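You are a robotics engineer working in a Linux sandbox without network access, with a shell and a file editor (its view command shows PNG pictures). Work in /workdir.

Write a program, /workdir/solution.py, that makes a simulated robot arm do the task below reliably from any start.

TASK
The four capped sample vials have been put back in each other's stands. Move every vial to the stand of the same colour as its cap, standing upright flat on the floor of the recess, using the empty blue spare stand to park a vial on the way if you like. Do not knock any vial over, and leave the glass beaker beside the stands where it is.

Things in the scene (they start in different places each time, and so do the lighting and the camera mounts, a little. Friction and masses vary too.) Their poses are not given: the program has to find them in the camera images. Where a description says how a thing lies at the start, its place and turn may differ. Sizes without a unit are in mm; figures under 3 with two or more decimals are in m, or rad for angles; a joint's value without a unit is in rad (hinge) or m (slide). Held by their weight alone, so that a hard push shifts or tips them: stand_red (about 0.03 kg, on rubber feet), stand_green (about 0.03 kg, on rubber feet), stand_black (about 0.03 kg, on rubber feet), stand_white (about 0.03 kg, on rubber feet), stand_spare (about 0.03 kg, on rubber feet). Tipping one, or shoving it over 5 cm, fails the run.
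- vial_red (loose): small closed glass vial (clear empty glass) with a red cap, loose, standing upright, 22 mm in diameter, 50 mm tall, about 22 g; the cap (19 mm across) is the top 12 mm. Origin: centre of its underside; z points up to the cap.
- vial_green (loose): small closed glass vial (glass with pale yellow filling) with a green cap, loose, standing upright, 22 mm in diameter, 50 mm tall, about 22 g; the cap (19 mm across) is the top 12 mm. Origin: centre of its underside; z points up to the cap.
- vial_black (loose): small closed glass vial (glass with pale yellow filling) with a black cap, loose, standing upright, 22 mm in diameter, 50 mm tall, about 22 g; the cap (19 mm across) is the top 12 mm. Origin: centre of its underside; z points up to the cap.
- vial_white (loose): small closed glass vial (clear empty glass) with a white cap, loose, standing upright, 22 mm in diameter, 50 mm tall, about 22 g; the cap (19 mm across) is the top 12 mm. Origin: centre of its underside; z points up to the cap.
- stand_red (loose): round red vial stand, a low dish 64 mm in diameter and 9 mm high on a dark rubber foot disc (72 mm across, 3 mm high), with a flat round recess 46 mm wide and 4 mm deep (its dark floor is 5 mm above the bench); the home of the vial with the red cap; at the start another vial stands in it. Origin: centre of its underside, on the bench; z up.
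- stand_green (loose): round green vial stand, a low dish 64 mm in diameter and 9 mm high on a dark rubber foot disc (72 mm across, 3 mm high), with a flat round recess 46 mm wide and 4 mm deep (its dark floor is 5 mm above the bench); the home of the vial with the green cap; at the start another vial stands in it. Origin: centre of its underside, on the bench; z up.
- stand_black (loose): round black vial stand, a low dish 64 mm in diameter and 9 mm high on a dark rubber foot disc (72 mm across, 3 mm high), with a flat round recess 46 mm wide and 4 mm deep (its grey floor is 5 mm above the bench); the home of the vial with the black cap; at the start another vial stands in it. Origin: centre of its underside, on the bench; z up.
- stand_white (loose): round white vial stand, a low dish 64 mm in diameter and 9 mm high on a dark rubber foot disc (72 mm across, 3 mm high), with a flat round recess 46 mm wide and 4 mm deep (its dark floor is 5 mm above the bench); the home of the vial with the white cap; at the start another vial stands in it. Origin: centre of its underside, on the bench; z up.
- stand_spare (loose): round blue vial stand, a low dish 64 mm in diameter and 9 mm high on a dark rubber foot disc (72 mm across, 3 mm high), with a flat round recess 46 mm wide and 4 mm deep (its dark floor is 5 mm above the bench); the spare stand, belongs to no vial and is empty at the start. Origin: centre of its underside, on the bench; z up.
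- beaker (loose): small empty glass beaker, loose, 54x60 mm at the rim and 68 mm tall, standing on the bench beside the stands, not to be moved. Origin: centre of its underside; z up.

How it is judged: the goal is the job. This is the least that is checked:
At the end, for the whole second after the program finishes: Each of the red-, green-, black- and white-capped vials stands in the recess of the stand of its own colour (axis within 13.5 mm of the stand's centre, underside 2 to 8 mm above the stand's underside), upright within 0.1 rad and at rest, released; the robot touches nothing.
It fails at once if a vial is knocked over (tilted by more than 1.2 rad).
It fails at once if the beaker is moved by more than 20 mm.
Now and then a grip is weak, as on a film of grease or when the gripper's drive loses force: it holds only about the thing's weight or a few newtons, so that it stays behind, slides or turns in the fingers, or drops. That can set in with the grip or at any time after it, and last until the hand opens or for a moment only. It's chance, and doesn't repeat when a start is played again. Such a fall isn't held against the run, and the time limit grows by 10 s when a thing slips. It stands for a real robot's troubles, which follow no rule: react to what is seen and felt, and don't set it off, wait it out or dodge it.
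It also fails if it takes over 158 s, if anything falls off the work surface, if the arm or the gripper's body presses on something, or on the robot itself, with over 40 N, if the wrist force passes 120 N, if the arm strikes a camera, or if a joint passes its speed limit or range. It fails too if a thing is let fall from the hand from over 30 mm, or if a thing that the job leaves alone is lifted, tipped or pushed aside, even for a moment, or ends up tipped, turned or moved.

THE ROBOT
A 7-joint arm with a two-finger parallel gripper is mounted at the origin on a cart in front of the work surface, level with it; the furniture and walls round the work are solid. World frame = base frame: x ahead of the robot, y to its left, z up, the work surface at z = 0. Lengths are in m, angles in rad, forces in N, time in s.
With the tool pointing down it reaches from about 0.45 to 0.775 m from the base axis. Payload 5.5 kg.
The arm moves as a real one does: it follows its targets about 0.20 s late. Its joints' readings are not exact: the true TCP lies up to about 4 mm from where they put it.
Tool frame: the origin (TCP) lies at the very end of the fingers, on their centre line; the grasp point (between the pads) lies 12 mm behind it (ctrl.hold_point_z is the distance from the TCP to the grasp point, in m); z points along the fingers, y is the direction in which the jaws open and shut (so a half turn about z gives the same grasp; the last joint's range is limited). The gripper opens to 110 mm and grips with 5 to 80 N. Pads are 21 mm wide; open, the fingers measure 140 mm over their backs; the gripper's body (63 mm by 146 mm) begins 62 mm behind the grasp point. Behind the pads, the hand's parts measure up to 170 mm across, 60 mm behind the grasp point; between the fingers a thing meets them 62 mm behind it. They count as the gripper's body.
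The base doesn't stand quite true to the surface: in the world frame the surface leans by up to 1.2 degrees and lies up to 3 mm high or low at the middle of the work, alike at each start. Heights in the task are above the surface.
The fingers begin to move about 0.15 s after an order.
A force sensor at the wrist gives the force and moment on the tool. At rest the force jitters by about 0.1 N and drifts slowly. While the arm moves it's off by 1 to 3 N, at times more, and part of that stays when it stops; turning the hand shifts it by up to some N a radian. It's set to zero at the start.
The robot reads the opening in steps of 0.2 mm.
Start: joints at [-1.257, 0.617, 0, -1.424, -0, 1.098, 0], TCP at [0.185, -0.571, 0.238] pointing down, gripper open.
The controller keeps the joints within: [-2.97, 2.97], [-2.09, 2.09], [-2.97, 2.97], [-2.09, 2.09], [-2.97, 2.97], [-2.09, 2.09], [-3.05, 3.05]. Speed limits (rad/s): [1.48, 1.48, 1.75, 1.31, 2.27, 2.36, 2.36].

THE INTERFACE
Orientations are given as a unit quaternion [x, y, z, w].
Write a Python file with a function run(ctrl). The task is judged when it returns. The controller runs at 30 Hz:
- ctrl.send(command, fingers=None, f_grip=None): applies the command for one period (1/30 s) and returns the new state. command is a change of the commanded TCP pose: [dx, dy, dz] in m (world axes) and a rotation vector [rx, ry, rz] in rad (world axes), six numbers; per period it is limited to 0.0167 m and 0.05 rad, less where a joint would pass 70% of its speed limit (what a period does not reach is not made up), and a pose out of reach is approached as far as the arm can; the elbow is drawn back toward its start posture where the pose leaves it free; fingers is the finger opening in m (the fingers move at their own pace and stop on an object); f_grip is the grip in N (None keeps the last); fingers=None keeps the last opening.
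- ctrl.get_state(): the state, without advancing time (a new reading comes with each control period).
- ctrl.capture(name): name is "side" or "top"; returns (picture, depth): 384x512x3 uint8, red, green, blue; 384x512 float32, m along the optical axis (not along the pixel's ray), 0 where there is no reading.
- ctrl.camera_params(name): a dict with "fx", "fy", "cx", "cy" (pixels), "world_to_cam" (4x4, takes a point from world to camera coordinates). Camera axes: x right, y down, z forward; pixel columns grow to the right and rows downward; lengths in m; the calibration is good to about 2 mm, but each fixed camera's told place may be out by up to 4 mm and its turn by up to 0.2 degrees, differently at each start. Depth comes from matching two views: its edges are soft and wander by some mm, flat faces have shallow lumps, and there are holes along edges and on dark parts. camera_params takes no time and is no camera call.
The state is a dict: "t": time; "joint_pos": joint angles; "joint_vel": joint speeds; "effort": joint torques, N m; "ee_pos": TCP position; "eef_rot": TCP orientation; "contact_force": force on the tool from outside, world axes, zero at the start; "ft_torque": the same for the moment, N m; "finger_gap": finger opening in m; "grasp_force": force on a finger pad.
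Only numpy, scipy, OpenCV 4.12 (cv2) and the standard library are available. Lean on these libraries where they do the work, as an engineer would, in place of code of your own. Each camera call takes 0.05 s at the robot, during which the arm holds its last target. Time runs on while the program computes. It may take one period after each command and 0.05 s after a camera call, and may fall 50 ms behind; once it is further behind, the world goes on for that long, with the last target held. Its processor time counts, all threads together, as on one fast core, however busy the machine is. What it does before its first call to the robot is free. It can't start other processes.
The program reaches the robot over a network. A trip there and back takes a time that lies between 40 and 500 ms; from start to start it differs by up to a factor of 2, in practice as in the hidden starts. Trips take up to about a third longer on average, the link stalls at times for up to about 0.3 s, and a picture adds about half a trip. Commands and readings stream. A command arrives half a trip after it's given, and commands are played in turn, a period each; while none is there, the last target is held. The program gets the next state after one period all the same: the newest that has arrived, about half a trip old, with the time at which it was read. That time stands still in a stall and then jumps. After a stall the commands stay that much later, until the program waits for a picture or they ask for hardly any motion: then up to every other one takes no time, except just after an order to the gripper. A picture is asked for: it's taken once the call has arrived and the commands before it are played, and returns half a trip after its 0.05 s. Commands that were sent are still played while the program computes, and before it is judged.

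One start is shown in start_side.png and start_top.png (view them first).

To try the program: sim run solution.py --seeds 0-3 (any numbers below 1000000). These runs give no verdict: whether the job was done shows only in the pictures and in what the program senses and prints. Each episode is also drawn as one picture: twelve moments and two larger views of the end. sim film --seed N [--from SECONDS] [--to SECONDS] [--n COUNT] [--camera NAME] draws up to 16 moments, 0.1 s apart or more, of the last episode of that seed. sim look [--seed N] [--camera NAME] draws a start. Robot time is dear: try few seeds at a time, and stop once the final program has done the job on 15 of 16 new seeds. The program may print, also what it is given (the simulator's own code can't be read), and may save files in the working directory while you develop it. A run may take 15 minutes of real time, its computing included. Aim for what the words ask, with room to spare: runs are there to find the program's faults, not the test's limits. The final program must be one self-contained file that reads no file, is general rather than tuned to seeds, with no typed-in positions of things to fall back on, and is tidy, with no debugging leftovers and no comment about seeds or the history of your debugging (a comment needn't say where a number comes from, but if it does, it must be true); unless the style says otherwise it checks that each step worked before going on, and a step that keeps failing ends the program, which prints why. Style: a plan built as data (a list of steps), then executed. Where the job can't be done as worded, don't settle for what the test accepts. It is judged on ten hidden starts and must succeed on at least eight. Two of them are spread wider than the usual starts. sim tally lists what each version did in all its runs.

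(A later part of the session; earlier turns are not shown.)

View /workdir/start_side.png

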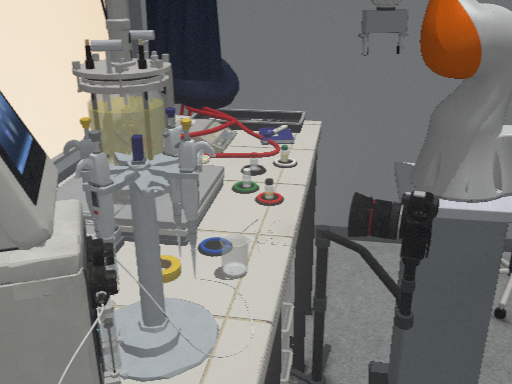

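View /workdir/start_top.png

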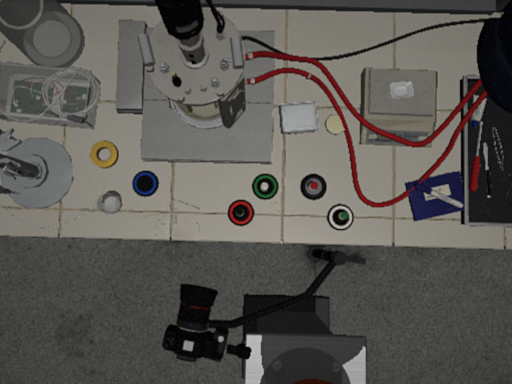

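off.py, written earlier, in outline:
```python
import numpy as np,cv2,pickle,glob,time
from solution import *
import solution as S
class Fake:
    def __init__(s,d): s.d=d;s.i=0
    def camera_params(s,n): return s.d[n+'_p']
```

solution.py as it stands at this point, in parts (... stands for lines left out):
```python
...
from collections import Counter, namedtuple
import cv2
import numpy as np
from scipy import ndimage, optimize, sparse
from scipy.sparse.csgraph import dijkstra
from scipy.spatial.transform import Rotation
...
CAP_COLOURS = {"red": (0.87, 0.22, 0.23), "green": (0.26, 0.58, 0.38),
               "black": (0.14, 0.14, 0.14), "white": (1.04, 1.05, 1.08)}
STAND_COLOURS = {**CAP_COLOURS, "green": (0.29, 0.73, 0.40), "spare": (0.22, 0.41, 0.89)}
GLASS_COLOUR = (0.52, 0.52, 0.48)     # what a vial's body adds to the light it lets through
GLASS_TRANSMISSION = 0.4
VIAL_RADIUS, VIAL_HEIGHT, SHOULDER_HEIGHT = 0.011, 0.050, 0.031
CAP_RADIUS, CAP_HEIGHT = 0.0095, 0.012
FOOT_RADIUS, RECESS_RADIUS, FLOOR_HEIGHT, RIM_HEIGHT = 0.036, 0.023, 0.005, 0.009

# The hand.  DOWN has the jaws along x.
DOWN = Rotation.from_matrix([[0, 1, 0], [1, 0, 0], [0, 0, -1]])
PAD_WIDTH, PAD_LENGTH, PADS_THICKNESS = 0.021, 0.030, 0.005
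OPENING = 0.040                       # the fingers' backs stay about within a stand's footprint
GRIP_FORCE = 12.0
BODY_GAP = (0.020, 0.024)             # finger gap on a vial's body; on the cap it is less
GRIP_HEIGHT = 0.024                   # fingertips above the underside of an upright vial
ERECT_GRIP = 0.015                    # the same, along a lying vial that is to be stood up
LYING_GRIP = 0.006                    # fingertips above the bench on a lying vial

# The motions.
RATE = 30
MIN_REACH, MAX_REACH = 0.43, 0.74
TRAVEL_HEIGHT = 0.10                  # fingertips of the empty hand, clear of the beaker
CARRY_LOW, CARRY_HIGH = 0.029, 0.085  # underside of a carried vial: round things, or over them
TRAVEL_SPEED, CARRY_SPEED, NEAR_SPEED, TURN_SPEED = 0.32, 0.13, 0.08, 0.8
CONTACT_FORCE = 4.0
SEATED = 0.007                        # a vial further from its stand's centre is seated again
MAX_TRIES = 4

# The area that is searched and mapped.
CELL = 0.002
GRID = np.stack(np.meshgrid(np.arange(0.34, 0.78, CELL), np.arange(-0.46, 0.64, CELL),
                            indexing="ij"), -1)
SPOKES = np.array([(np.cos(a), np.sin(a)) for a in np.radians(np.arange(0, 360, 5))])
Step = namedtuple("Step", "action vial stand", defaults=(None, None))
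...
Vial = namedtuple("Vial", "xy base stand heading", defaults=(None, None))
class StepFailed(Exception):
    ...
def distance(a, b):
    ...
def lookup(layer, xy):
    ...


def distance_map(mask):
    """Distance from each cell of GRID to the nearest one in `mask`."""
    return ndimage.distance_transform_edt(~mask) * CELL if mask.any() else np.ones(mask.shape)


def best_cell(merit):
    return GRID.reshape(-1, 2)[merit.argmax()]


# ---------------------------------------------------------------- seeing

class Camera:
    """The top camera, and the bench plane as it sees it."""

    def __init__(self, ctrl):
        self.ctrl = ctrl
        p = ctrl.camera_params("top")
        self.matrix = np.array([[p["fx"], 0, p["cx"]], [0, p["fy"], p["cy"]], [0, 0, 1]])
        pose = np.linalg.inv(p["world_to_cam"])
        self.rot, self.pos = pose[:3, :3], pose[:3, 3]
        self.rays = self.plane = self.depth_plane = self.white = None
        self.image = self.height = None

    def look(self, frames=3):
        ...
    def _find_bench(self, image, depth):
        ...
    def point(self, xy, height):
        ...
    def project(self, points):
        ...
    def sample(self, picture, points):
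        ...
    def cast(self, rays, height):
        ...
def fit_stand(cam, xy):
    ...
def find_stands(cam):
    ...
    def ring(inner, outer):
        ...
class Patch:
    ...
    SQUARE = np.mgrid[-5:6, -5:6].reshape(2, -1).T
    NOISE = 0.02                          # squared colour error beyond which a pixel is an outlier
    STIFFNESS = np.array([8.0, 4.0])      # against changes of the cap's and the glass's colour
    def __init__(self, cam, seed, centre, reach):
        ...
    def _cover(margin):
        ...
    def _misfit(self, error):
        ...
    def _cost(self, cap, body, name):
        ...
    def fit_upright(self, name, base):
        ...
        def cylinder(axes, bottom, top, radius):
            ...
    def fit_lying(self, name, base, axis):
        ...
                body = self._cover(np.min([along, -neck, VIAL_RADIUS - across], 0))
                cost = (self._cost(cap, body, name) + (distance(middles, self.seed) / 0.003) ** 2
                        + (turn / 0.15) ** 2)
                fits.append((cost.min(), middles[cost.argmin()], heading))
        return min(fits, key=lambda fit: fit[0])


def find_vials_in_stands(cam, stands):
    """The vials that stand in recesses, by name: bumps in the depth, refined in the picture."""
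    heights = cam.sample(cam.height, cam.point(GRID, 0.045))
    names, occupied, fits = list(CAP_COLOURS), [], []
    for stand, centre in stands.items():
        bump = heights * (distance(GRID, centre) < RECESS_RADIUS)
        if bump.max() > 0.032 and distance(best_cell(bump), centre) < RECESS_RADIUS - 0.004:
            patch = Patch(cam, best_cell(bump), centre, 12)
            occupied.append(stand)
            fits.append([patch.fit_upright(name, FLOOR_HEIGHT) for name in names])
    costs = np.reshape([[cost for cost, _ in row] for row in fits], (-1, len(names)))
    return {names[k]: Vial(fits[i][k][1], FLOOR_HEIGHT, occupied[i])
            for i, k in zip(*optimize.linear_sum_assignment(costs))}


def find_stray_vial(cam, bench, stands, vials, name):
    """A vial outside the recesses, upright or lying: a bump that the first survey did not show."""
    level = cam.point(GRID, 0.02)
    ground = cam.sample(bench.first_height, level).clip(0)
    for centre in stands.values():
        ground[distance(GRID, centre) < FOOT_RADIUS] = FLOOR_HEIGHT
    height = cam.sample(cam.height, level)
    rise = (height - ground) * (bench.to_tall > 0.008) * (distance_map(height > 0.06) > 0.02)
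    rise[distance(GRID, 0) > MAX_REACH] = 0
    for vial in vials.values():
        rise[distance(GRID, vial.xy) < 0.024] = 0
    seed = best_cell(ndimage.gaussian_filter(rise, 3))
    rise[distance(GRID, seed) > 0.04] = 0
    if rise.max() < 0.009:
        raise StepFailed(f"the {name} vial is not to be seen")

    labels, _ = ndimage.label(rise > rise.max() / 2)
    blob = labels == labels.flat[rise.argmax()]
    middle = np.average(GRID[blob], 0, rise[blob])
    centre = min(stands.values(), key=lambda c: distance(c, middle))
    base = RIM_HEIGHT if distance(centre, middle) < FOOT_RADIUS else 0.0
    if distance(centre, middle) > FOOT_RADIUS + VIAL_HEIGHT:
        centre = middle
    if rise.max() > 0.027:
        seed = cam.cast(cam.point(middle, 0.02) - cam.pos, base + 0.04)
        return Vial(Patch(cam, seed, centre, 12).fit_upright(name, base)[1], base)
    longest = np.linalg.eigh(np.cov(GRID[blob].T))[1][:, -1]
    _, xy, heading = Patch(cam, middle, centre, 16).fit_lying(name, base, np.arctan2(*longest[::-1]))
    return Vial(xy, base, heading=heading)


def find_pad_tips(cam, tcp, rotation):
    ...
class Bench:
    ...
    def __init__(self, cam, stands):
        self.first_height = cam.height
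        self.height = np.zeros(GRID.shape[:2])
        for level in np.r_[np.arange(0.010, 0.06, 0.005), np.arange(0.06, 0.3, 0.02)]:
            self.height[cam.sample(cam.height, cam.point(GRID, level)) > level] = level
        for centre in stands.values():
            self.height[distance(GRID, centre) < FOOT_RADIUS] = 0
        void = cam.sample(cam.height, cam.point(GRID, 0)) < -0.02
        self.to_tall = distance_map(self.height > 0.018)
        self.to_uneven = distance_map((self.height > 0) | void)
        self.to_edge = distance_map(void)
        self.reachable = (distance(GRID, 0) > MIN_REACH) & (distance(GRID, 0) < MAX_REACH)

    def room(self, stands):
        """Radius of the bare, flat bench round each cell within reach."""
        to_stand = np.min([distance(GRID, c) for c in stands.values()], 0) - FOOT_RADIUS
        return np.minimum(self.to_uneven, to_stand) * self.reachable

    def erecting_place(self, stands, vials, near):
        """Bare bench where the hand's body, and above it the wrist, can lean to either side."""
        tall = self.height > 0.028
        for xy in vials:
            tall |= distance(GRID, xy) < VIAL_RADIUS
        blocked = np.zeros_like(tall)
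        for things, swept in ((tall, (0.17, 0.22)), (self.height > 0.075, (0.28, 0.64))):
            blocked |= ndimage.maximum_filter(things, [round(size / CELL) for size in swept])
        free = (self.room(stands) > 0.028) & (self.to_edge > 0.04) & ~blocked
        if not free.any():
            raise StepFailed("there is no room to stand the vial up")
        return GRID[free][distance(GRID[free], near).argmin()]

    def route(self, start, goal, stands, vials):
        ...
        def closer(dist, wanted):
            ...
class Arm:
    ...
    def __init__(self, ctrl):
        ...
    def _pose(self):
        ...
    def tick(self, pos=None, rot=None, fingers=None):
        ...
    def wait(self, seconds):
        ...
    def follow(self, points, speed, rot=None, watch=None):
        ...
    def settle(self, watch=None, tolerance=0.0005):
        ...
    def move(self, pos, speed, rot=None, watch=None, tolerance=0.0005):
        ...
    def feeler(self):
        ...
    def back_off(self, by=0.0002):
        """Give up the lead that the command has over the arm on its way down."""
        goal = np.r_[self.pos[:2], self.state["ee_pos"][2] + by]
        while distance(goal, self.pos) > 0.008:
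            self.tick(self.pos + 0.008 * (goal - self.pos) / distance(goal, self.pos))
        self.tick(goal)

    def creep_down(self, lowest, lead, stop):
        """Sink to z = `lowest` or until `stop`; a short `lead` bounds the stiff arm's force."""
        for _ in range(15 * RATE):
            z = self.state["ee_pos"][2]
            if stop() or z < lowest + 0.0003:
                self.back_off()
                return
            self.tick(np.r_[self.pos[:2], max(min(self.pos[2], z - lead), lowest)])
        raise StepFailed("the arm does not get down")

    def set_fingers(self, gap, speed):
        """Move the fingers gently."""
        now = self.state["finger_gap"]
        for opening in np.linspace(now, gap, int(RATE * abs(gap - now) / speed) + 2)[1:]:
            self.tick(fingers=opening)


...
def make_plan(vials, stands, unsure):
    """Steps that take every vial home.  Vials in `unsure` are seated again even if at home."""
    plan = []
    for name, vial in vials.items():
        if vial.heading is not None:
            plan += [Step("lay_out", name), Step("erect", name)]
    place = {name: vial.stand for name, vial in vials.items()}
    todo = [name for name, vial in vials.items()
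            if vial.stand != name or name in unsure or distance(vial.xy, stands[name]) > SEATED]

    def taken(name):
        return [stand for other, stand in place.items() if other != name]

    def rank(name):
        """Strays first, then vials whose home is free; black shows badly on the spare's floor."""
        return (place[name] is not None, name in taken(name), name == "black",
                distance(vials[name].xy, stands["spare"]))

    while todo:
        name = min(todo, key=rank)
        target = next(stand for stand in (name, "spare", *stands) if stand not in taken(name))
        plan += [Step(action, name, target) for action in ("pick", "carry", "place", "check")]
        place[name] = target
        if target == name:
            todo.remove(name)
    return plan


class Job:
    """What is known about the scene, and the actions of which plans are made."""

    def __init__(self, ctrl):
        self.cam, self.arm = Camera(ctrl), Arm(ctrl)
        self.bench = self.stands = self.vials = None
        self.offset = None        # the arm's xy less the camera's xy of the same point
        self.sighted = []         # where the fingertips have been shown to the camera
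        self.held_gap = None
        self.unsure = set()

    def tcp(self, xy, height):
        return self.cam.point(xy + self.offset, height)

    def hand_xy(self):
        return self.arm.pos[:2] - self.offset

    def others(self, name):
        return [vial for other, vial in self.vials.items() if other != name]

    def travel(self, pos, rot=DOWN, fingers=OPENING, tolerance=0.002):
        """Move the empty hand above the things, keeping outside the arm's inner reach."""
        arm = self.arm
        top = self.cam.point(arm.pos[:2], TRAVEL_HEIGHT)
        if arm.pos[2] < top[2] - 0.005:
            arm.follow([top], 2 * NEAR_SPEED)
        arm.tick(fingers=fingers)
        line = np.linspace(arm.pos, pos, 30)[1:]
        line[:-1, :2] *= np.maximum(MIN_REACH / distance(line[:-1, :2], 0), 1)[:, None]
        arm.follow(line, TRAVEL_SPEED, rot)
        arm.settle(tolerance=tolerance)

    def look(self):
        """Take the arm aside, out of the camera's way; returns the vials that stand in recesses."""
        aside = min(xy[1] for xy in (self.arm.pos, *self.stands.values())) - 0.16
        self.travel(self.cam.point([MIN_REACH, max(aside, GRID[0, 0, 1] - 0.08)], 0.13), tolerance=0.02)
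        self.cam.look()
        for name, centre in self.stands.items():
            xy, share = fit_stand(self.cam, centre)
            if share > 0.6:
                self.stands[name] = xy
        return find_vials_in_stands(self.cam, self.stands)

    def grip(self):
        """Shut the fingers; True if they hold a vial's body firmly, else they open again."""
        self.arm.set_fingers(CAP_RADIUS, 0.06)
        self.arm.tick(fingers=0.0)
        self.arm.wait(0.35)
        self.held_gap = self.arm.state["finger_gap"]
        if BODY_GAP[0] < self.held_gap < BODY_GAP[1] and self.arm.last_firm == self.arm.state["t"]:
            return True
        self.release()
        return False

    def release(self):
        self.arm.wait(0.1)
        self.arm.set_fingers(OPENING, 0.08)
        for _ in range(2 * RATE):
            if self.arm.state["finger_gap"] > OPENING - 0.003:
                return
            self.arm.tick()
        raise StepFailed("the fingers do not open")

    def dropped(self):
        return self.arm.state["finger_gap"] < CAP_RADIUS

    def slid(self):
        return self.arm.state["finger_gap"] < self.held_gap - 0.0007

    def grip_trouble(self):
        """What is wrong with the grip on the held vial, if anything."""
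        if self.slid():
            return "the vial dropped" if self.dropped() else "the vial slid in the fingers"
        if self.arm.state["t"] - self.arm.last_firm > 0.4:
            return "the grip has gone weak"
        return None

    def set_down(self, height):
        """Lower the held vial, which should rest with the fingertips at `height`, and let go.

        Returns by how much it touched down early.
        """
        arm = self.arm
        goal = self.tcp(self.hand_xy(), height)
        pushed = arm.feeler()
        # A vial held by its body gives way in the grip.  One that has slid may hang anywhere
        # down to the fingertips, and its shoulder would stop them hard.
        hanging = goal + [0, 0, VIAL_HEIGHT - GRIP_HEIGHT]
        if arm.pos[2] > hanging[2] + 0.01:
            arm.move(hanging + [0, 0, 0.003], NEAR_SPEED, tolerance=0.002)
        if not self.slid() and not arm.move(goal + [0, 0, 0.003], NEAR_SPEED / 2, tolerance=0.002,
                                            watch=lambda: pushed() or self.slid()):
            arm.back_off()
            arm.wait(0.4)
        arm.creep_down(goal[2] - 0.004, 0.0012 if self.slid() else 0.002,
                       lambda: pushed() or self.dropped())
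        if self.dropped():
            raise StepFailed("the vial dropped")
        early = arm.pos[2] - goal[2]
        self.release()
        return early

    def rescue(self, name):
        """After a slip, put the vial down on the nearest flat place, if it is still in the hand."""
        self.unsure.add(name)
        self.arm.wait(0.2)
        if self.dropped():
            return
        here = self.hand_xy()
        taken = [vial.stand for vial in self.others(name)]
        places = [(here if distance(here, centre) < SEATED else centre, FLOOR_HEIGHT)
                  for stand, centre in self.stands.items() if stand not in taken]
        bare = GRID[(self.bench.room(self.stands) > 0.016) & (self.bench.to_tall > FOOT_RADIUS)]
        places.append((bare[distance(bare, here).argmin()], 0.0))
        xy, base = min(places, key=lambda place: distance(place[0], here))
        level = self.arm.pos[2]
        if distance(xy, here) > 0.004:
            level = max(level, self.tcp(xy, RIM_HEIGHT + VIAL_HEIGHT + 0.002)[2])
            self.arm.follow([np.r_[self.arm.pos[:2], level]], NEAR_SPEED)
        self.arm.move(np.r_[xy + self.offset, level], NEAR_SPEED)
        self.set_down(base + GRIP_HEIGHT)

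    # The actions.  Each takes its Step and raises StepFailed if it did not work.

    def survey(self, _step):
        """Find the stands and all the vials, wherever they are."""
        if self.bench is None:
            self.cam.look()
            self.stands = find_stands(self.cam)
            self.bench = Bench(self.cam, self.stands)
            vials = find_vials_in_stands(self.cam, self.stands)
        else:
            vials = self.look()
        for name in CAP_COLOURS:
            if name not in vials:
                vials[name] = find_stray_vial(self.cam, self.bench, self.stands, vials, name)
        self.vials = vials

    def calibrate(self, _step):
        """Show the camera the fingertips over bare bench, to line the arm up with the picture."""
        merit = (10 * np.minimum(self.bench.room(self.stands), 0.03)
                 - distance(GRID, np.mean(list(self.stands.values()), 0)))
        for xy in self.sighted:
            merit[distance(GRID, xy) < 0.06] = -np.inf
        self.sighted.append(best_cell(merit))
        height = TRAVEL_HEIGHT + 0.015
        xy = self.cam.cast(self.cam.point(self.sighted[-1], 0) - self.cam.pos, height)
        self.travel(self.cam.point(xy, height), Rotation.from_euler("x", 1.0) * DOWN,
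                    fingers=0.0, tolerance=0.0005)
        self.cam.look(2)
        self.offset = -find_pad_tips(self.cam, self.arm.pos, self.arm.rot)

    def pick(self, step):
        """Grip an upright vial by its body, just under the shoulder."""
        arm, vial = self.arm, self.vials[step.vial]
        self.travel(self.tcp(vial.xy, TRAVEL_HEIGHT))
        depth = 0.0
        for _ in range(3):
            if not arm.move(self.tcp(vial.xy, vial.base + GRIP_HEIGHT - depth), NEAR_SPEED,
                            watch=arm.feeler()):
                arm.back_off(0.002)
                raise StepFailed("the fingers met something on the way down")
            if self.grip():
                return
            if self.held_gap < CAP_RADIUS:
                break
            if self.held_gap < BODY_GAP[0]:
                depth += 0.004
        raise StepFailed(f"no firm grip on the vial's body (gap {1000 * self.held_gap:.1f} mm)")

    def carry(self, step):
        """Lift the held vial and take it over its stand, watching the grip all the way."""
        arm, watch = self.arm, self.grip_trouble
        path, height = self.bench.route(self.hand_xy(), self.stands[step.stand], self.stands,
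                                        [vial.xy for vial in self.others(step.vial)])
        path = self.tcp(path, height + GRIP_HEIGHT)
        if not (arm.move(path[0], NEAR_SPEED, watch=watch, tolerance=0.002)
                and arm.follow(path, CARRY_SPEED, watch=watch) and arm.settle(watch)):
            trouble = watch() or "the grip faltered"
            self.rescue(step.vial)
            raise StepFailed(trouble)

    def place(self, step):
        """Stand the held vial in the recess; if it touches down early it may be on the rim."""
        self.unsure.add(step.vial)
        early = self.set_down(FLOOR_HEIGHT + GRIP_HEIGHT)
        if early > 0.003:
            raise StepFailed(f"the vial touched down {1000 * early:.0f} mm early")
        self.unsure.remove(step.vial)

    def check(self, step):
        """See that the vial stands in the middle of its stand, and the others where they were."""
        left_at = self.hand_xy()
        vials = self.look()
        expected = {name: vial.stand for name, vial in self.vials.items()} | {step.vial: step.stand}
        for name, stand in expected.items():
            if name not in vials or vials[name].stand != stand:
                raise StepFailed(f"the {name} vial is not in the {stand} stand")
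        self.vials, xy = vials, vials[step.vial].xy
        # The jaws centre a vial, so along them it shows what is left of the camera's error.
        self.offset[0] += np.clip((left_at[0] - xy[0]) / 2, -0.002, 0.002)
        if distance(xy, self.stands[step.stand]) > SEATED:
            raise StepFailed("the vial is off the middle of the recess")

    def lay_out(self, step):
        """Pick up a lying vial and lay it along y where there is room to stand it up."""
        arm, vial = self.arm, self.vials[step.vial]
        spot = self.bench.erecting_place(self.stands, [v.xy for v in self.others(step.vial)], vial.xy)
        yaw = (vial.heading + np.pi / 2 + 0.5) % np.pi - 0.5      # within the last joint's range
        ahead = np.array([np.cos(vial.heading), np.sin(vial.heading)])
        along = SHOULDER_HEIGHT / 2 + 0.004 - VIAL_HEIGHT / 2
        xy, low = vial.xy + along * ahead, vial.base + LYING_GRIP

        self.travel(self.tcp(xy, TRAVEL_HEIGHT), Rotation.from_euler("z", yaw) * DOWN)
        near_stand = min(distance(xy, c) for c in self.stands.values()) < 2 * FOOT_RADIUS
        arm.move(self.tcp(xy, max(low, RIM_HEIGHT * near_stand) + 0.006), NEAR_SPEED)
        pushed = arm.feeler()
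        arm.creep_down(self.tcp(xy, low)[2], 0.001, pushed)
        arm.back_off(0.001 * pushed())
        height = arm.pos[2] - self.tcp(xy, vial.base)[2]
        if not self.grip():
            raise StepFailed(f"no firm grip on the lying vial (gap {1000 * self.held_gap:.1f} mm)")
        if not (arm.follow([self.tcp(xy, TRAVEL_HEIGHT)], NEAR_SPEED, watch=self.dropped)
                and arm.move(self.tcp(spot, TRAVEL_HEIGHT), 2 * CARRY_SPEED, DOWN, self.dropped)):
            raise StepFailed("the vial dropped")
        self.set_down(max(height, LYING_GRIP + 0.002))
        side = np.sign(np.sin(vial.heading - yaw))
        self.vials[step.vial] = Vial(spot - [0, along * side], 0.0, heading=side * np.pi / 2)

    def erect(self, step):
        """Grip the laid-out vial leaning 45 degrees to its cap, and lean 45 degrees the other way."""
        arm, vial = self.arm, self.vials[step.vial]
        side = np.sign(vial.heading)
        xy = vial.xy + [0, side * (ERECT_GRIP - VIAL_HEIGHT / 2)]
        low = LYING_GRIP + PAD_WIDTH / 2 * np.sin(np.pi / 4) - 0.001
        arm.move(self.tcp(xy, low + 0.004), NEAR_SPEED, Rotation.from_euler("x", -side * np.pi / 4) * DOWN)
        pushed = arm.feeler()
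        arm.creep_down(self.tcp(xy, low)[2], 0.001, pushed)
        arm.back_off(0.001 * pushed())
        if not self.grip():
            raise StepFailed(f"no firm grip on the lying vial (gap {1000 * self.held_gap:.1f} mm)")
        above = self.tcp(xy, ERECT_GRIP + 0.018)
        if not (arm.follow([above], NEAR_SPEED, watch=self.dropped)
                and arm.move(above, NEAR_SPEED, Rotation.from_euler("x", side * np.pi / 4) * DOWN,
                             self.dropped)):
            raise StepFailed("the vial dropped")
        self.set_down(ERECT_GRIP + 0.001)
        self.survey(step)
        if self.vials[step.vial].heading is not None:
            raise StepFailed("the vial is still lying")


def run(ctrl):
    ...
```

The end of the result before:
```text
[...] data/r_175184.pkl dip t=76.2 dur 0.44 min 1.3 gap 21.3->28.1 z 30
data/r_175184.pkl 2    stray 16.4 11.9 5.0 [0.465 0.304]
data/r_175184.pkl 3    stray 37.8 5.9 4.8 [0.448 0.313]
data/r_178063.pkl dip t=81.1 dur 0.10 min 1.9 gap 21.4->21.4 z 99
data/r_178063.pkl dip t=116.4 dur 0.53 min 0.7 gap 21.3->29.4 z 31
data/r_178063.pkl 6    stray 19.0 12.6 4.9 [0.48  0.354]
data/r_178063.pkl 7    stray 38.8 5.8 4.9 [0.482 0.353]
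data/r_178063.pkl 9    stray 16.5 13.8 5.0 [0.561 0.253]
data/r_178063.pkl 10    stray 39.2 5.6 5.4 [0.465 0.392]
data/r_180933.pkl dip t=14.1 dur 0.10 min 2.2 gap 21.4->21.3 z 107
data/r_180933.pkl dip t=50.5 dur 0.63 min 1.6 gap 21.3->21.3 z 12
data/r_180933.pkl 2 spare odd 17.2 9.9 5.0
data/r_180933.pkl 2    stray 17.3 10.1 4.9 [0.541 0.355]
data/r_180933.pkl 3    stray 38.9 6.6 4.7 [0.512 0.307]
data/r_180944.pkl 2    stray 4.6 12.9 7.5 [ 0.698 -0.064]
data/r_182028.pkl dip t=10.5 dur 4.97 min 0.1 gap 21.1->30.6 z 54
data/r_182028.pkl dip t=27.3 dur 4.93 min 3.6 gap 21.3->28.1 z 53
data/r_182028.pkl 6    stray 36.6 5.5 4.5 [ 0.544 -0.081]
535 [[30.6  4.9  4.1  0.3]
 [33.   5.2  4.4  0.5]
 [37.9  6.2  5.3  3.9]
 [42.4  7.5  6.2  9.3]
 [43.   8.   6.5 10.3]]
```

```bash
cd /workdir; cp solution.py v2.py; python3 - <<'E'
s=open('solution.py').read()
def rep(a,b):
    global s
    assert s.count(a)==1,(s.count(a),a);s=s.replace(a,b)
def between(a,b,new):
    global s
    i=s.index(a);j=s.index(b,i);s=s[:i]+new+s[j:]
between('BODY_GAP = ','\n# The motions','''CAP_GAP, BODY_GAP = (0.015, 0.0198), (0.0198, 0.024)    # finger gaps on a vial's two parts
GRIP_HEIGHT = VIAL_HEIGHT - CAP_HEIGHT    # fingertips above the underside of an upright vial
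ERECT_GRIP = 0.015                    # the same, along a lying vial that is to be stood up
LYING_GRIP = 0.006                    # fingertips above the bench on a lying vial
''')
rep('CARRY_LOW, CARRY_HIGH = 0.029, 0.085','CARRY_LOW, CARRY_HIGH = 0.025, 0.085')
rep('CONTACT_FORCE = 4.0\n','CONTACT_FORCE = 4.0\nCREEP_LEAD = 0.0011                   # the arm is stiff: a command this far into a thing is enough\n')

between('def find_vials_in_stands','    costs = np.reshape','''def measure_bump(rise):
    """(middle, angle of the long axis, upright?) of the highest bump in a map over GRID.

    An upright vial makes a high, narrow bump, a lying one a low, long one.
    """
    labels, _ = ndimage.label(rise > rise.max() / 2)
    blob = labels == labels.flat[rise.argmax()]
    variances, axes = np.linalg.eigh(np.cov(GRID[blob].T, bias=True))
    upright = rise.max() > max(0.022, 3.2 * np.sqrt(abs(variances[1])))
    return np.average(GRID[blob], 0, rise[blob]), np.arctan2(axes[1, 1], axes[0, 1]), upright


def find_vials_in_stands(cam, stands):
    """The vials that stand in recesses, by name: bumps in the depth, refined in the picture."""
    heights = cam.sample(cam.height, cam.point(GRID, 0.045)) - FLOOR_HEIGHT
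    names, occupied, fits = list(CAP_COLOURS), [], []
    for stand, centre in stands.items():
        rise = heights * (distance(GRID, centre) < RECESS_RADIUS + 0.007)
        if rise.max() < 0.01:
            continue
        middle, _, upright = measure_bump(rise)
        if upright and distance(middle, centre) < RECESS_RADIUS - 0.005:
            patch = Patch(cam, middle, centre, 12)
            occupied.append(stand)
            fits.append([patch.fit_upright(name, FLOOR_HEIGHT) for name in names])
''')
between('    labels, _ = ndimage.label(rise > rise.max() / 2)\n    blob = labels == labels.flat[rise.argmax()]\n    middle','    centre = min(stands','    middle, axis, upright = measure_bump(rise)\n')
rep('    if rise.max() > 0.027:','    if upright:')
between('    longest = ','    return Vial(xy, base, heading','    _, xy, heading = Patch(cam, middle, centre, 16).fit_lying(name, base, axis)\n')

rep('''        self.to_tall = distance_map(self.height > 0.018)
''','''        self.to_tall = distance_map(self.height > 0.018)
        self.towering = self.height > 0.075       # in the way of the hand's body and the wrist
        self.towering[:, [0, -1]] = True          # as is what lies beyond the map's ends
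''')
rep('(self.height > 0.075, (0.28, 0.64))','(self.towering, (0.28, 0.64))')
rep('''    def erecting_place(''','''    def fits_hand(self, xy, yaw, vials):
        """Whether the open hand, turned by `yaw`, can go down at xy."""
        fingers = finger_line(xy, yaw)
        return (lookup(self.to_tall, fingers).min() > 0.014
                and all(distance(fingers, other).min() > 0.014 + VIAL_RADIUS for other in vials)
                and lookup(distance_map(self.towering), xy[None])[0] > 0.08)

    def erecting_place(''')
rep('''def best_cell(merit):
    return GRID.reshape(-1, 2)[merit.argmax()]
''','''def best_cell(merit):
    return GRID.reshape(-1, 2)[merit.argmax()]


def finger_line(xy, yaw):
    """Points along the line that the fingers sweep when they shut at xy."""
    return xy + np.linspace(-1, 1, 9)[:, None] * (OPENING / 2 + 0.008) * [np.cos(yaw), np.sin(yaw)]


def turned(axis, angle):
    """The downward hand, turned about a world axis."""
    return Rotation.from_euler(axis, angle) * DOWN
''')
rep('Rotation.from_euler("x", 1.0) * DOWN,\n                    fingers=0.0','turned("x", 1.0), fingers=0.0')
between('    def creep_down','    def set_fingers','''    def creep_down(self, lowest, stop):
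        """Sink to z = `lowest` or until `stop`, never commanding far ahead of the arm."""
        for _ in range(10 * RATE):
            z = self.state["ee_pos"][2]
            if stop() or z < lowest + 0.0003:
                self.back_off()
                return
            self.tick(np.r_[self.pos[:2], max(min(self.pos[2], z - CREEP_LEAD), lowest)])
        raise StepFailed("the arm does not get down")

''')
rep('''        self.held_gap = None
''','''        self.held_gap = None
        self.grip_height = GRIP_HEIGHT
''')
between('    def grip(self)','    def release','''    def grip(self):
        """Shut the fingers, anew if the grip is weak; returns "cap" or "body" for what they hold."""
        arm = self.arm
        for _ in range(3):
            arm.set_fingers(CAP_RADIUS, 0.06)
            arm.tick(fingers=0.0)
            arm.wait(0.3)
            self.held_gap = arm.state["finger_gap"]
            if not CAP_GAP[0] < self.held_gap < BODY_GAP[1]:
                self.release()
                raise StepFailed(f"no vial between the fingers (gap {1000 * self.held_gap:.1f} mm)")
            if arm.last_firm == arm.state["t"]:
                return "cap" if self.held_gap < CAP_GAP[1] else "body"
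            self.release()
        raise StepFailed("the grip stays weak")

''')
between('    def slid(self)','    # The actions.','''    def grip_trouble(self):
        """What is wrong with the grip on the held vial, if anything."""
        if self.dropped():
            return "the vial dropped"
        if self.arm.state["finger_gap"] < self.held_gap - 0.0006:
            return "the vial is sliding out"
        if self.arm.state["t"] - self.arm.last_firm > 0.4:
            return "the grip has gone weak"
        return None

    def reach_down(self, xy, height, clear, rot=None):
        """Take the open fingertips down to `height`, feeling their way below `clear`."""
        self.arm.move(self.tcp(xy, clear), NEAR_SPEED, rot)
        pushed = self.arm.feeler()
        self.arm.creep_down(self.tcp(xy, height)[2], pushed)
        if pushed():
            self.arm.back_off(0.001)

    def set_down(self, height, lowest):
        """Lower the held vial until it rests, and let go; returns the fingertips' height then.

        It should rest with the fingertips between `height` and `lowest`.  If it has slid down
        in the grip it touches sooner, and gives way.
        """
        arm, xy, pushed = self.arm, self.hand_xy(), self.arm.feeler()

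        def stop():
            return pushed() or self.dropped()

        if not arm.move(self.tcp(xy, height + 0.0025), NEAR_SPEED / 2, watch=stop, tolerance=0.001):
            arm.back_off()
            arm.wait(0.4)
        arm.creep_down(self.tcp(xy, lowest)[2], stop)
        if self.dropped():
            raise StepFailed("the vial dropped")
        self.release()
        return arm.pos[2] - self.tcp(xy, 0)[2]

    def stand_down(self, base):
        """Set the upright vial down on a floor at height `base`; returns how early it touched."""
        height = base + self.grip_height
        return self.set_down(height, base + GRIP_HEIGHT - 0.003) - height

    def rescue(self, name):
        """After a slip, put the vial down on the nearest flat place, if it is still in the hand."""
        self.unsure.add(name)
        self.arm.wait(0.2)
        if self.dropped():
            return
        here = self.hand_xy()
        taken = [vial.stand for vial in self.others(name)]
        places = [(centre, FLOOR_HEIGHT) for stand, centre in self.stands.items() if stand not in taken]
        bare = GRID[(self.bench.room(self.stands) > 0.018) & (self.bench.to_tall > 0.045)]
        places.append((bare[distance(bare, here).argmin()], 0.0))
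        xy, base = min(places, key=lambda place: distance(place[0], here))
        if distance(xy, here) < SEATED:
            xy = here
        else:
            level = max(self.arm.pos[2], self.tcp(xy, CARRY_LOW + self.grip_height)[2])
            self.arm.follow([np.r_[self.arm.pos[:2], level], np.r_[xy + self.offset, level]], NEAR_SPEED)
        self.arm.settle()
        self.stand_down(base)

''')
between('    def pick(self','    def check(self','''    def pick(self, step):
        """Grip an upright vial by its cap: however far it slides there, it clears the stands' rims."""
        arm, vial = self.arm, self.vials[step.vial]
        others = [other.xy for other in self.others(step.vial)]
        yaws = [yaw for yaw in (0, np.pi / 2) if vial.stand or self.bench.fits_hand(vial.xy, yaw, others)]
        if not yaws:
            raise StepFailed("there is no room for the fingers")
        self.travel(self.tcp(vial.xy, TRAVEL_HEIGHT), turned("z", yaws[0]))
        for self.grip_height in (GRIP_HEIGHT, GRIP_HEIGHT + 0.004):
            if not arm.move(self.tcp(vial.xy, vial.base + self.grip_height), NEAR_SPEED,
                            watch=arm.feeler()):
                arm.back_off(0.002)
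                raise StepFailed("the fingers met something on the way down")
            if self.grip() == "cap":
                return
            self.release()
        raise StepFailed("the top of the vial is too wide to be its cap")

    def carry(self, step):
        """Lift the held vial and take it over its stand, watching the grip all the way."""
        arm, watch = self.arm, self.grip_trouble
        path, height = self.bench.route(self.hand_xy(), self.stands[step.stand], self.stands,
                                        [vial.xy for vial in self.others(step.vial)])
        path = self.tcp(path, height + self.grip_height)
        if not (arm.move(path[0], NEAR_SPEED, watch=watch, tolerance=0.002)
                and arm.follow(path, CARRY_SPEED, DOWN, watch) and arm.settle(watch)):
            trouble = watch() or "the grip faltered"
            self.rescue(step.vial)
            raise StepFailed(trouble)

    def place(self, step):
        """Stand the held vial in the recess; if it touches down early it may be on the rim."""
        self.unsure.add(step.vial)
        early = self.stand_down(FLOOR_HEIGHT)
        if early > 0.003:
            raise StepFailed(f"the vial touched down {1000 * early:.0f} mm early")
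        self.unsure.remove(step.vial)

''')
between('    def lay_out(self','        self.survey(step)','''    def lay_out(self, step):
        """Pick up a lying vial by an end and lay it along y where there is room to stand it up."""
        arm, vial = self.arm, self.vials[step.vial]
        others = [other.xy for other in self.others(step.vial)]
        spot = self.bench.erecting_place(self.stands, others, vial.xy)
        yaw = (vial.heading + np.pi / 2 + 0.5) % np.pi - 0.5      # within the last joint's range
        half = VIAL_HEIGHT / 2 * np.array([-np.sin(yaw), np.cos(yaw)])
        ends = sorted((1, -1), key=lambda end: -end * np.sin(vial.heading - yaw))
        ends = [end for end in ends if self.bench.fits_hand(vial.xy + end * half, yaw, others)]
        if not ends:
            raise StepFailed("there is no room for the fingers")
        end, xy = ends[0], vial.xy + ends[0] * half
        to_stand = min(distance(finger_line(xy, yaw), c).min() for c in self.stands.values())
        height = RIM_HEIGHT + 0.003 if to_stand < FOOT_RADIUS + PAD_WIDTH / 2 else LYING_GRIP

        self.travel(self.tcp(xy, TRAVEL_HEIGHT), turned("z", yaw))
        self.reach_down(xy, height, height + 0.005)
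        # The fingers tell which end this is more surely than the picture does.
        side = end if self.grip() == "cap" else -end
        laid = self.tcp(spot + [0, end * VIAL_HEIGHT / 2], TRAVEL_HEIGHT)
        if not (arm.follow([self.tcp(xy, TRAVEL_HEIGHT)], 2 * NEAR_SPEED, watch=self.dropped)
                and arm.move(laid, 2 * CARRY_SPEED, DOWN, self.dropped, 0.002)
                and arm.follow([laid - [0, 0, TRAVEL_HEIGHT - 0.03]], 2 * NEAR_SPEED, watch=self.dropped)
                and arm.settle(self.dropped, 0.002)):
            raise StepFailed("the vial dropped")
        self.set_down(height + 0.001, LYING_GRIP - 0.001)
        self.vials[step.vial] = Vial(spot, 0.0, heading=side * np.pi / 2)

    def erect(self, step):
        """Grip the laid-out vial leaning 45 degrees to its cap, and lean 45 degrees the other way."""
        arm, vial = self.arm, self.vials[step.vial]
        side = np.sign(vial.heading)
        xy = vial.xy + [0, side * (ERECT_GRIP - VIAL_HEIGHT / 2)]
        height = VIAL_RADIUS + 0.001
        self.reach_down(xy, height, height + 0.004, turned("x", -side * np.pi / 4))
        self.grip()
        above = self.tcp(xy, ERECT_GRIP + 0.018)
        if not (arm.follow([above], NEAR_SPEED, watch=self.dropped)
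                and arm.move(above, NEAR_SPEED, turned("x", side * np.pi / 4), self.dropped)):
            raise StepFailed("the vial dropped")
        self.set_down(ERECT_GRIP + 0.002, ERECT_GRIP - 0.004)
''')
rep('''        if distance(xy, here) < SEATED:
            xy = here
        else:
''','''        if distance(xy, here) > SEATED / 2:
''')
open('solution.py','w').write(s)
E
python3 off2.py | grep -v Vial | grep -c None;  python3 off2.py | tail -12
cat solution.py tail_dbg.py > dbg.py; echo "VERBOSE=1" >> dbg.py; sim run dbg.py --seeds 20-21 | grep -v drawn
```

```text
6
gg_175184.pkl ['r>w', 'g>b', 'b>g', 'w>r'] [ 0.5  -0.11] [0.44 0.3 ] [ 0.44 -0.04] [ 0.51 -0.11]
gg_178063.pkl ['r>b', 'g>w', 'b>g', 'w>r'] [0.46 0.16] [ 0.44 -0.09] [0.51 0.08] [ 0.44 -0.09]
gg_179131.pkl ['r>w', 'g>b', 'b>r', 'w>g'] [ 0.44 -0.12] None [0.45 0.02] [0.49 0.16]
gg_180933.pkl ['r>w', 'g>b', 'b>r', 'w>g'] [0.48 0.06] [0.45 0.15] [0.52 0.15] [0.49 0.32]
gg_180944.pkl ['r>w', 'g>b', 'b>r', 'w>g'] [ 0.45 -0.05] [0.51 0.3 ] [0.44 0.07] [0.43 0.27]
gg_182028.pkl ['r>b', 'g>w', 'b>g', 'w>r'] [0.52 0.27] [0.48 0.2 ] [ 0.56 -0.13] [0.45 0.  ]
0 166
{}
white Vial(xy=array([0.54143658, 0.28565068]), base=0.0, stand=None, heading=np.float64(5.350158879977707)) 0.28172779083251953
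black Vial(xy=array([ 0.45148336, -0.01234488]), base=0.0, stand=None, heading=np.float64(4.790796272276658)) 0.2808210849761963
red Vial(xy=array([ 0.44044618, -0.13654328]), base=0.0, stand=None, heading=np.float64(1.7068262935182328)) 0.2530355453491211
green Vial(xy=array([ 0.6390471 , -0.17937842]), base=0.0, stand=None, heading=np.float64(1.001238786930142)) 0.2537102699279785
seed 20: ran (84.13 s, 2.72 s of it while the program computed)
  peaks (forces smoothed over 0.04 s; joint_speed as a share of its limit): {'wrist_N': 15.68, 'joint_speed': 0.54}
  printed:
    82.1 s: every vial is in its own stand; mm off centre: red 3.1, green 0.4, black 1.8, white 1.8
    id 154993 | 0.0-4.1 calibrate  off [-0.2  4. ] | 4.1-8.5 pick green spare gap 18.7 | 8.5-11.4 carry green spare  | 11.4-13.9 place green spare  | 13.9-16.0 check green spare off [-0.1  4. ] err [-0.2  1.3] | 16.0-20.3 pick black black gap 18.7 | 20.3-22.7 carry black black  | 22.7-25.1 place black black  | 25.1-27.2 check black black off [0.8 4. ] err [-1.7  0.7] | 27.2-31.8 pick green green gap 18.7 | 31.8-34.3 carry green green  | 34.3-36.8 place green green  | 36.8-38.6 check green green off [0.7 4. ] err [ 0.2 -0.3] | 38.6-46.5 pick red spare gap 18.7 | 46.5-50.1 carry red spare  | 50.1-52.9 place red spare  | 52.9-55.0 check red spare off [0.8 4. ] err [-0.1  0.4] | 55.0-60.3 pick white white gap 18.7 | 60.3-63.0 carry white white  | 63.0-65.7 place white white  | 65.7-68.2 check white white off [1.7 4. ] err [-1.6  0.7] | 68.2-72.8 pick red red gap 18.7 | 72.8-77.1 carry red red  | 77.1-79.2 place red red  | 79.2-82.1 check red red off [3.2 4. ] err [-2.9 -1.1]
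seed 21: ran (83.09 s, 2.33 s of it while the program computed)
  peaks (forces smoothed over 0.04 s; joint_speed as a share of its limit): {'wrist_N': 13.45, 'joint_speed': 0.58}
  printed:
    81.0 s: every vial is in its own stand; mm off centre: red 0.5, green 2.9, black 5.0, white 2.7
    id 142113 | 0.0-4.3 calibrate  off [-4. -6.] | 4.3-8.8 pick white spare gap 18.7 | 8.8-11.4 carry white spare  | 11.4-13.8 place white spare  | 13.8-15.7 check white spare off [-3.7 -6. ] err [-0.7 -0.6] | 15.7-21.8 pick green green gap 18.7 | 21.8-27.9 carry green green  | 27.9-30.5 place green green  | 30.5-32.6 check green green off [-4.9 -6. ] err [ 2.4 -2.2] | 32.6-38.9 pick black black gap 18.7 | 38.9-43.9 carry black black  | 43.9-46.4 place black black  | 46.4-50.0 check black black off [-2.9 -6. ] err [-4.3  2. ] | 50.0-55.8 pick red red gap 18.7 | 55.8-60.2 carry red red  | 60.2-62.7 place red red  | 62.7-65.2 check red red off [-2.9 -6. ] err [ 0.1 -0.3] | 65.2-69.5 pick white white gap 18.7 | 69.5-75.0 carry white white  | 75.0-77.6 place white white  | 77.6-81.0 check white white off [-1.8 -6. ] err [-2.2  1.5]
2 run
```

```bash
cd /workdir; cat > fin.py <<'E'
import pickle,sys,numpy as np,cv2
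from solution import *
from off import Fake
rows=[]
for k in sys.argv[1:]:
    d=pickle.load(open('data/r_%s.pkl'%k,'rb'));c=d['caps'];F=Fake({'top_p':d['top_p'],'top':[x[2:] for x in c[:3]]});cam=Camera(F);cam.look()
    st=find_stands(cam);r=[];g=np.stack(np.meshgrid(np.linspace(.04,-.04,200),np.linspace(.04,-.04,200),indexing='ij'),-1)
    for n in (0,1):
        if n: F.d['top']=[x[2:] for x in c[-3:]];cam.look();s2={a:fit_stand(cam,b)[0] for a,b in st.items()};print(k,'stands moved',[round(float(distance(s2[a],st[a]))*1e3,1) for a in st]);st=s2
        v=find_vials_in_stands(cam,st)
        for a in CAP_COLOURS:
            if a not in v: r.append(np.zeros((200,200,3),'u1'));continue
            t=(cam.sample(cam.image,cam.point(st[v[a].stand]+g,.055))**.7*220).clip(0,255).astype('u1');p=(100-(v[a].xy-st[v[a].stand])*2500)[::-1]
            cv2.circle(t,tuple(int(x) for x in p),24,(255,0,255),1);cv2.circle(t,(100,100),2,(0,255,255),-1);r.append(t)
    rows.append(np.hstack(r))
cv2.imwrite('pics/t.png',np.vstack(rows)[...,::-1])
E
python3 fin.py 154993 142113 182028 175570 143820
```

View /workdir/pics/t.png

```text
154993 stands moved [0.3, 0.2, 0.1, 0.2, 0.4]
142113 stands moved [0.0, 0.0, 0.1, 0.0, 0.1]
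182028 stands moved [0.2, 0.3, 0.2, 0.1, 0.1]
175570 stands moved [0.0, 0.0, 0.1, 0.0, 0.0]
143820 stands moved [0.0, 0.0, 0.1, 0.0, 0.1]
```

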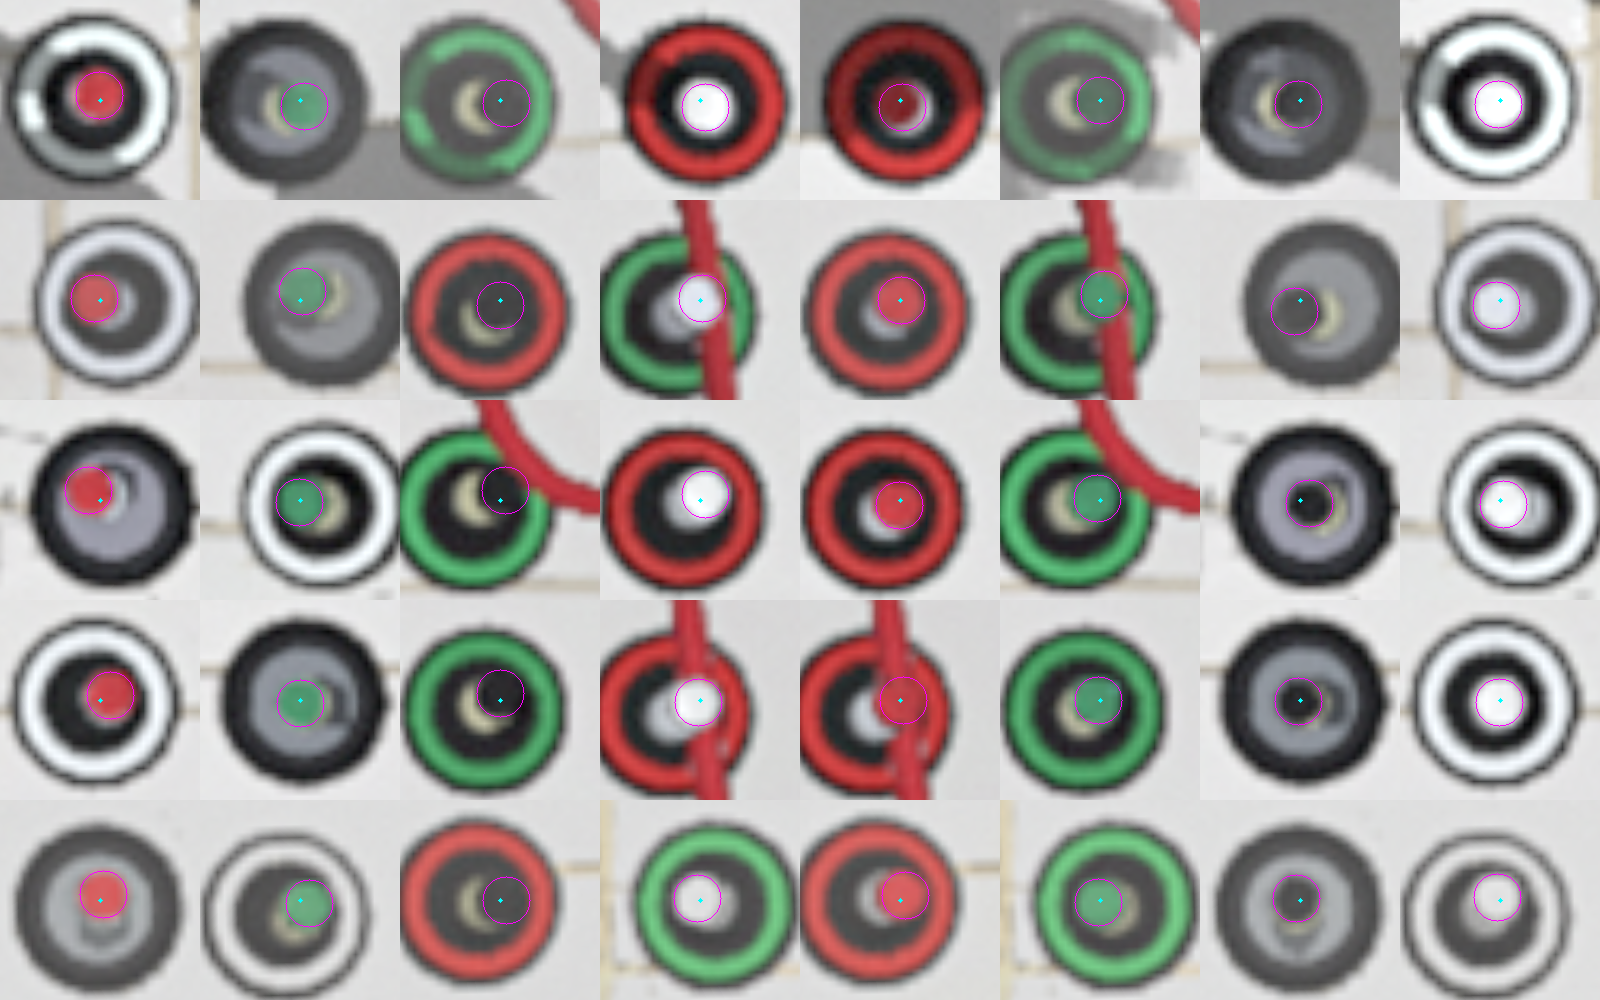

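```bash
cd /workdir; python3 - <<'E'
s=open('solution.py').read()
def rep(a,b):
    global s
    assert s.count(a)==1,(s.count(a),a);s=s.replace(a,b)
rep("        self.offset[0] += np.clip((left_at[0] - xy[0]) / 2, -0.002, 0.002)\n","        self.offset_samples += 1\n        self.offset[0] += np.clip(left_at[0] - xy[0], -0.005, 0.005) / self.offset_samples\n")
rep("        self.sighted = []  ","        self.offset_samples = 1\n        self.sighted = []  ")
open('solution.py','w').write(s)
E
sed -i 's/gap=.0235/gap=.0215/' tail_drop.py; cat solution.py tail_drop.py tail_dbg.py > dbg.py; printf "VERBOSE=0\nWHICH=(1,3,5)\nLENS=(1,2,4,8)\n" >> dbg.py; sim run dbg.py --seeds 16-19 | grep -v drawn
```

```text
seed 16: stopped at 178.01 s: out of time (178.01 s, 4.38 s of it while the program computed)
  peaks (forces smoothed over 0.04 s; joint_speed as a share of its limit): {'wrist_N': 19.05, 'joint_speed': 0.7}
  printed:
      inject len 4 at [0.472 0.403 0.06 ] 12.4
    13.0 s: 'carry white spare' failed: the vial dropped
    60.4 s: 'carry white spare' failed: the grip has gone weak
      inject len 2 at [0.471 0.268 0.062] 69.8
    70.3 s: 'carry white spare' failed: the vial dropped
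      inject len 4 at [0.504 0.402 0.06 ] 129.2
    129.8 s: 'carry red red' failed: the vial dropped
    142.8 s: 'place red red' failed: the vial touched down 4 mm early
    id 168482 | 0.0-4.5 calibrate  off [0.8 3.3] | 12.8-13.0 rescue ('white',)  | 15.8-31.9 lay_out white  | 31.9-49.6 erect white  | 56.8-60.4 rescue ('white',)  | 70.1-70.3 rescue ('white',)  | 73.0-90.3 lay_out white  | 90.3-106.9 erect white  | 118.7-121.6 check white spare off [2.2 3.3] err [-3.  3.] | 129.6-129.8 rescue ('red',)  | 156.6-159.1 check white white off [2.1 3.3] err [0.4 0.3] | 168.9-172.1 check red red off [2.3 3.3] err [-0.8 -0.2]
seed 17: stopped at 168.01 s: out of time (168.01 s, 4.96 s of it while the program computed)
  peaks (forces smoothed over 0.04 s; joint_speed as a share of its limit): {'wrist_N': 22.14, 'joint_speed': 0.7}
  printed:
      inject len 1 at [0.542 0.116 0.063] 10.6
    15.0 s: 'place red spare' failed: the vial touched down 4 mm early
      inject len 2 at [0.448 0.276 0.063] 36.0
    36.7 s: 'carry green green' failed: the vial dropped
    75.9 s: 'carry green green' failed: the vial dropped
      inject len 8 at [0.509 0.086 0.064] 83.9
    84.7 s: 'carry green green' failed: the vial dropped
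    128.3 s: 'place green green' failed: the vial touched down 4 mm early
    157.8 s: 'erect green' failed: the vial is still lying
    id 178063 | 0.0-4.4 calibrate  off [ 2.3 -3. ] | 27.0-29.7 check black black off [ 3.3 -3. ] err [-2.   0.9] | 36.4-36.7 rescue ('green',)  | 39.4-55.0 lay_out green  | 55.0-69.8 erect green  | 75.7-75.9 rescue ('green',)  | 84.5-84.7 rescue ('green',)  | 86.8-102.4 lay_out green  | 102.4-117.5 erect green  | 130.5-143.2 lay_out green  | 143.2-157.8 erect green  | 159.8-168.0 lay_out green 
seed 18: ran (49.48 s, 3.91 s of it while the program computed)
  peaks (forces smoothed over 0.04 s; joint_speed as a share of its limit): {'wrist_N': 20.98, 'joint_speed': 0.57}
  printed:
      inject len 1 at [ 0.518 -0.01   0.064] 9.9
    13.7 s: 'place white spare' failed: the vial touched down 5 mm early
      inject len 8 at [0.565 0.071 0.063] 37.8
    38.6 s: 'carry black black' failed: the vial dropped
    41.1 s: 'lay_out black' failed: there is no room for the fingers
    43.0 s: 'pick black black' failed: there is no room for the fingers
    44.5 s: 'lay_out black' failed: there is no room for the fingers
    45.9 s: 'lay_out black' failed: there is no room for the fingers
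    47.2 s: 'lay_out black' failed: there is no room for the fingers
    Giving up: 'lay_out black' has failed 4 times.
    id 182028 | 0.0-4.5 calibrate  off [-2.3 -4.2] | 28.5-30.7 check red red off [-1.7 -4.2] err [-1.3  1.2] | 38.3-38.6 rescue ('black',)  | 41.1-41.1 lay_out black  | 44.5-44.5 lay_out black  | 45.9-45.9 lay_out black  | 47.2-47.2 lay_out black 
seed 19: ran (138.46 s, 3.69 s of it while the program computed)
  peaks (forces smoothed over 0.04 s; joint_speed as a share of its limit): {'wrist_N': 18.05, 'joint_speed': 0.7}
  printed:
      inject len 4 at [0.49  0.163 0.063] 11.3
    11.9 s: 'carry red spare' failed: the vial dropped
      inject len 8 at [0.519 0.351 0.061] 66.6
    67.4 s: 'carry white white' failed: the vial dropped
    110.4 s: 'pick white white' failed: the top of the vial is too wide to be its cap
    119.3 s: 'pick white white' failed: the top of the vial is too wide to be its cap
    128.2 s: 'pick white white' failed: the top of the vial is too wide to be its cap
    137.1 s: 'pick white white' failed: the top of the vial is too wide to be its cap
    Giving up: 'pick white white' has failed 4 times.
    id 173183 | 0.0-4.3 calibrate  off [-2.3 -6.8] | 11.8-11.9 rescue ('red',)  | 14.5-29.4 lay_out red  | 29.4-47.6 erect red  | 57.4-60.2 check red spare off [-1.1 -6.8] err [-2.5 -0.6] | 67.2-67.4 rescue ('white',)  | 70.4-87.8 lay_out white  | 87.8-103.1 erect white 
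4 run
```

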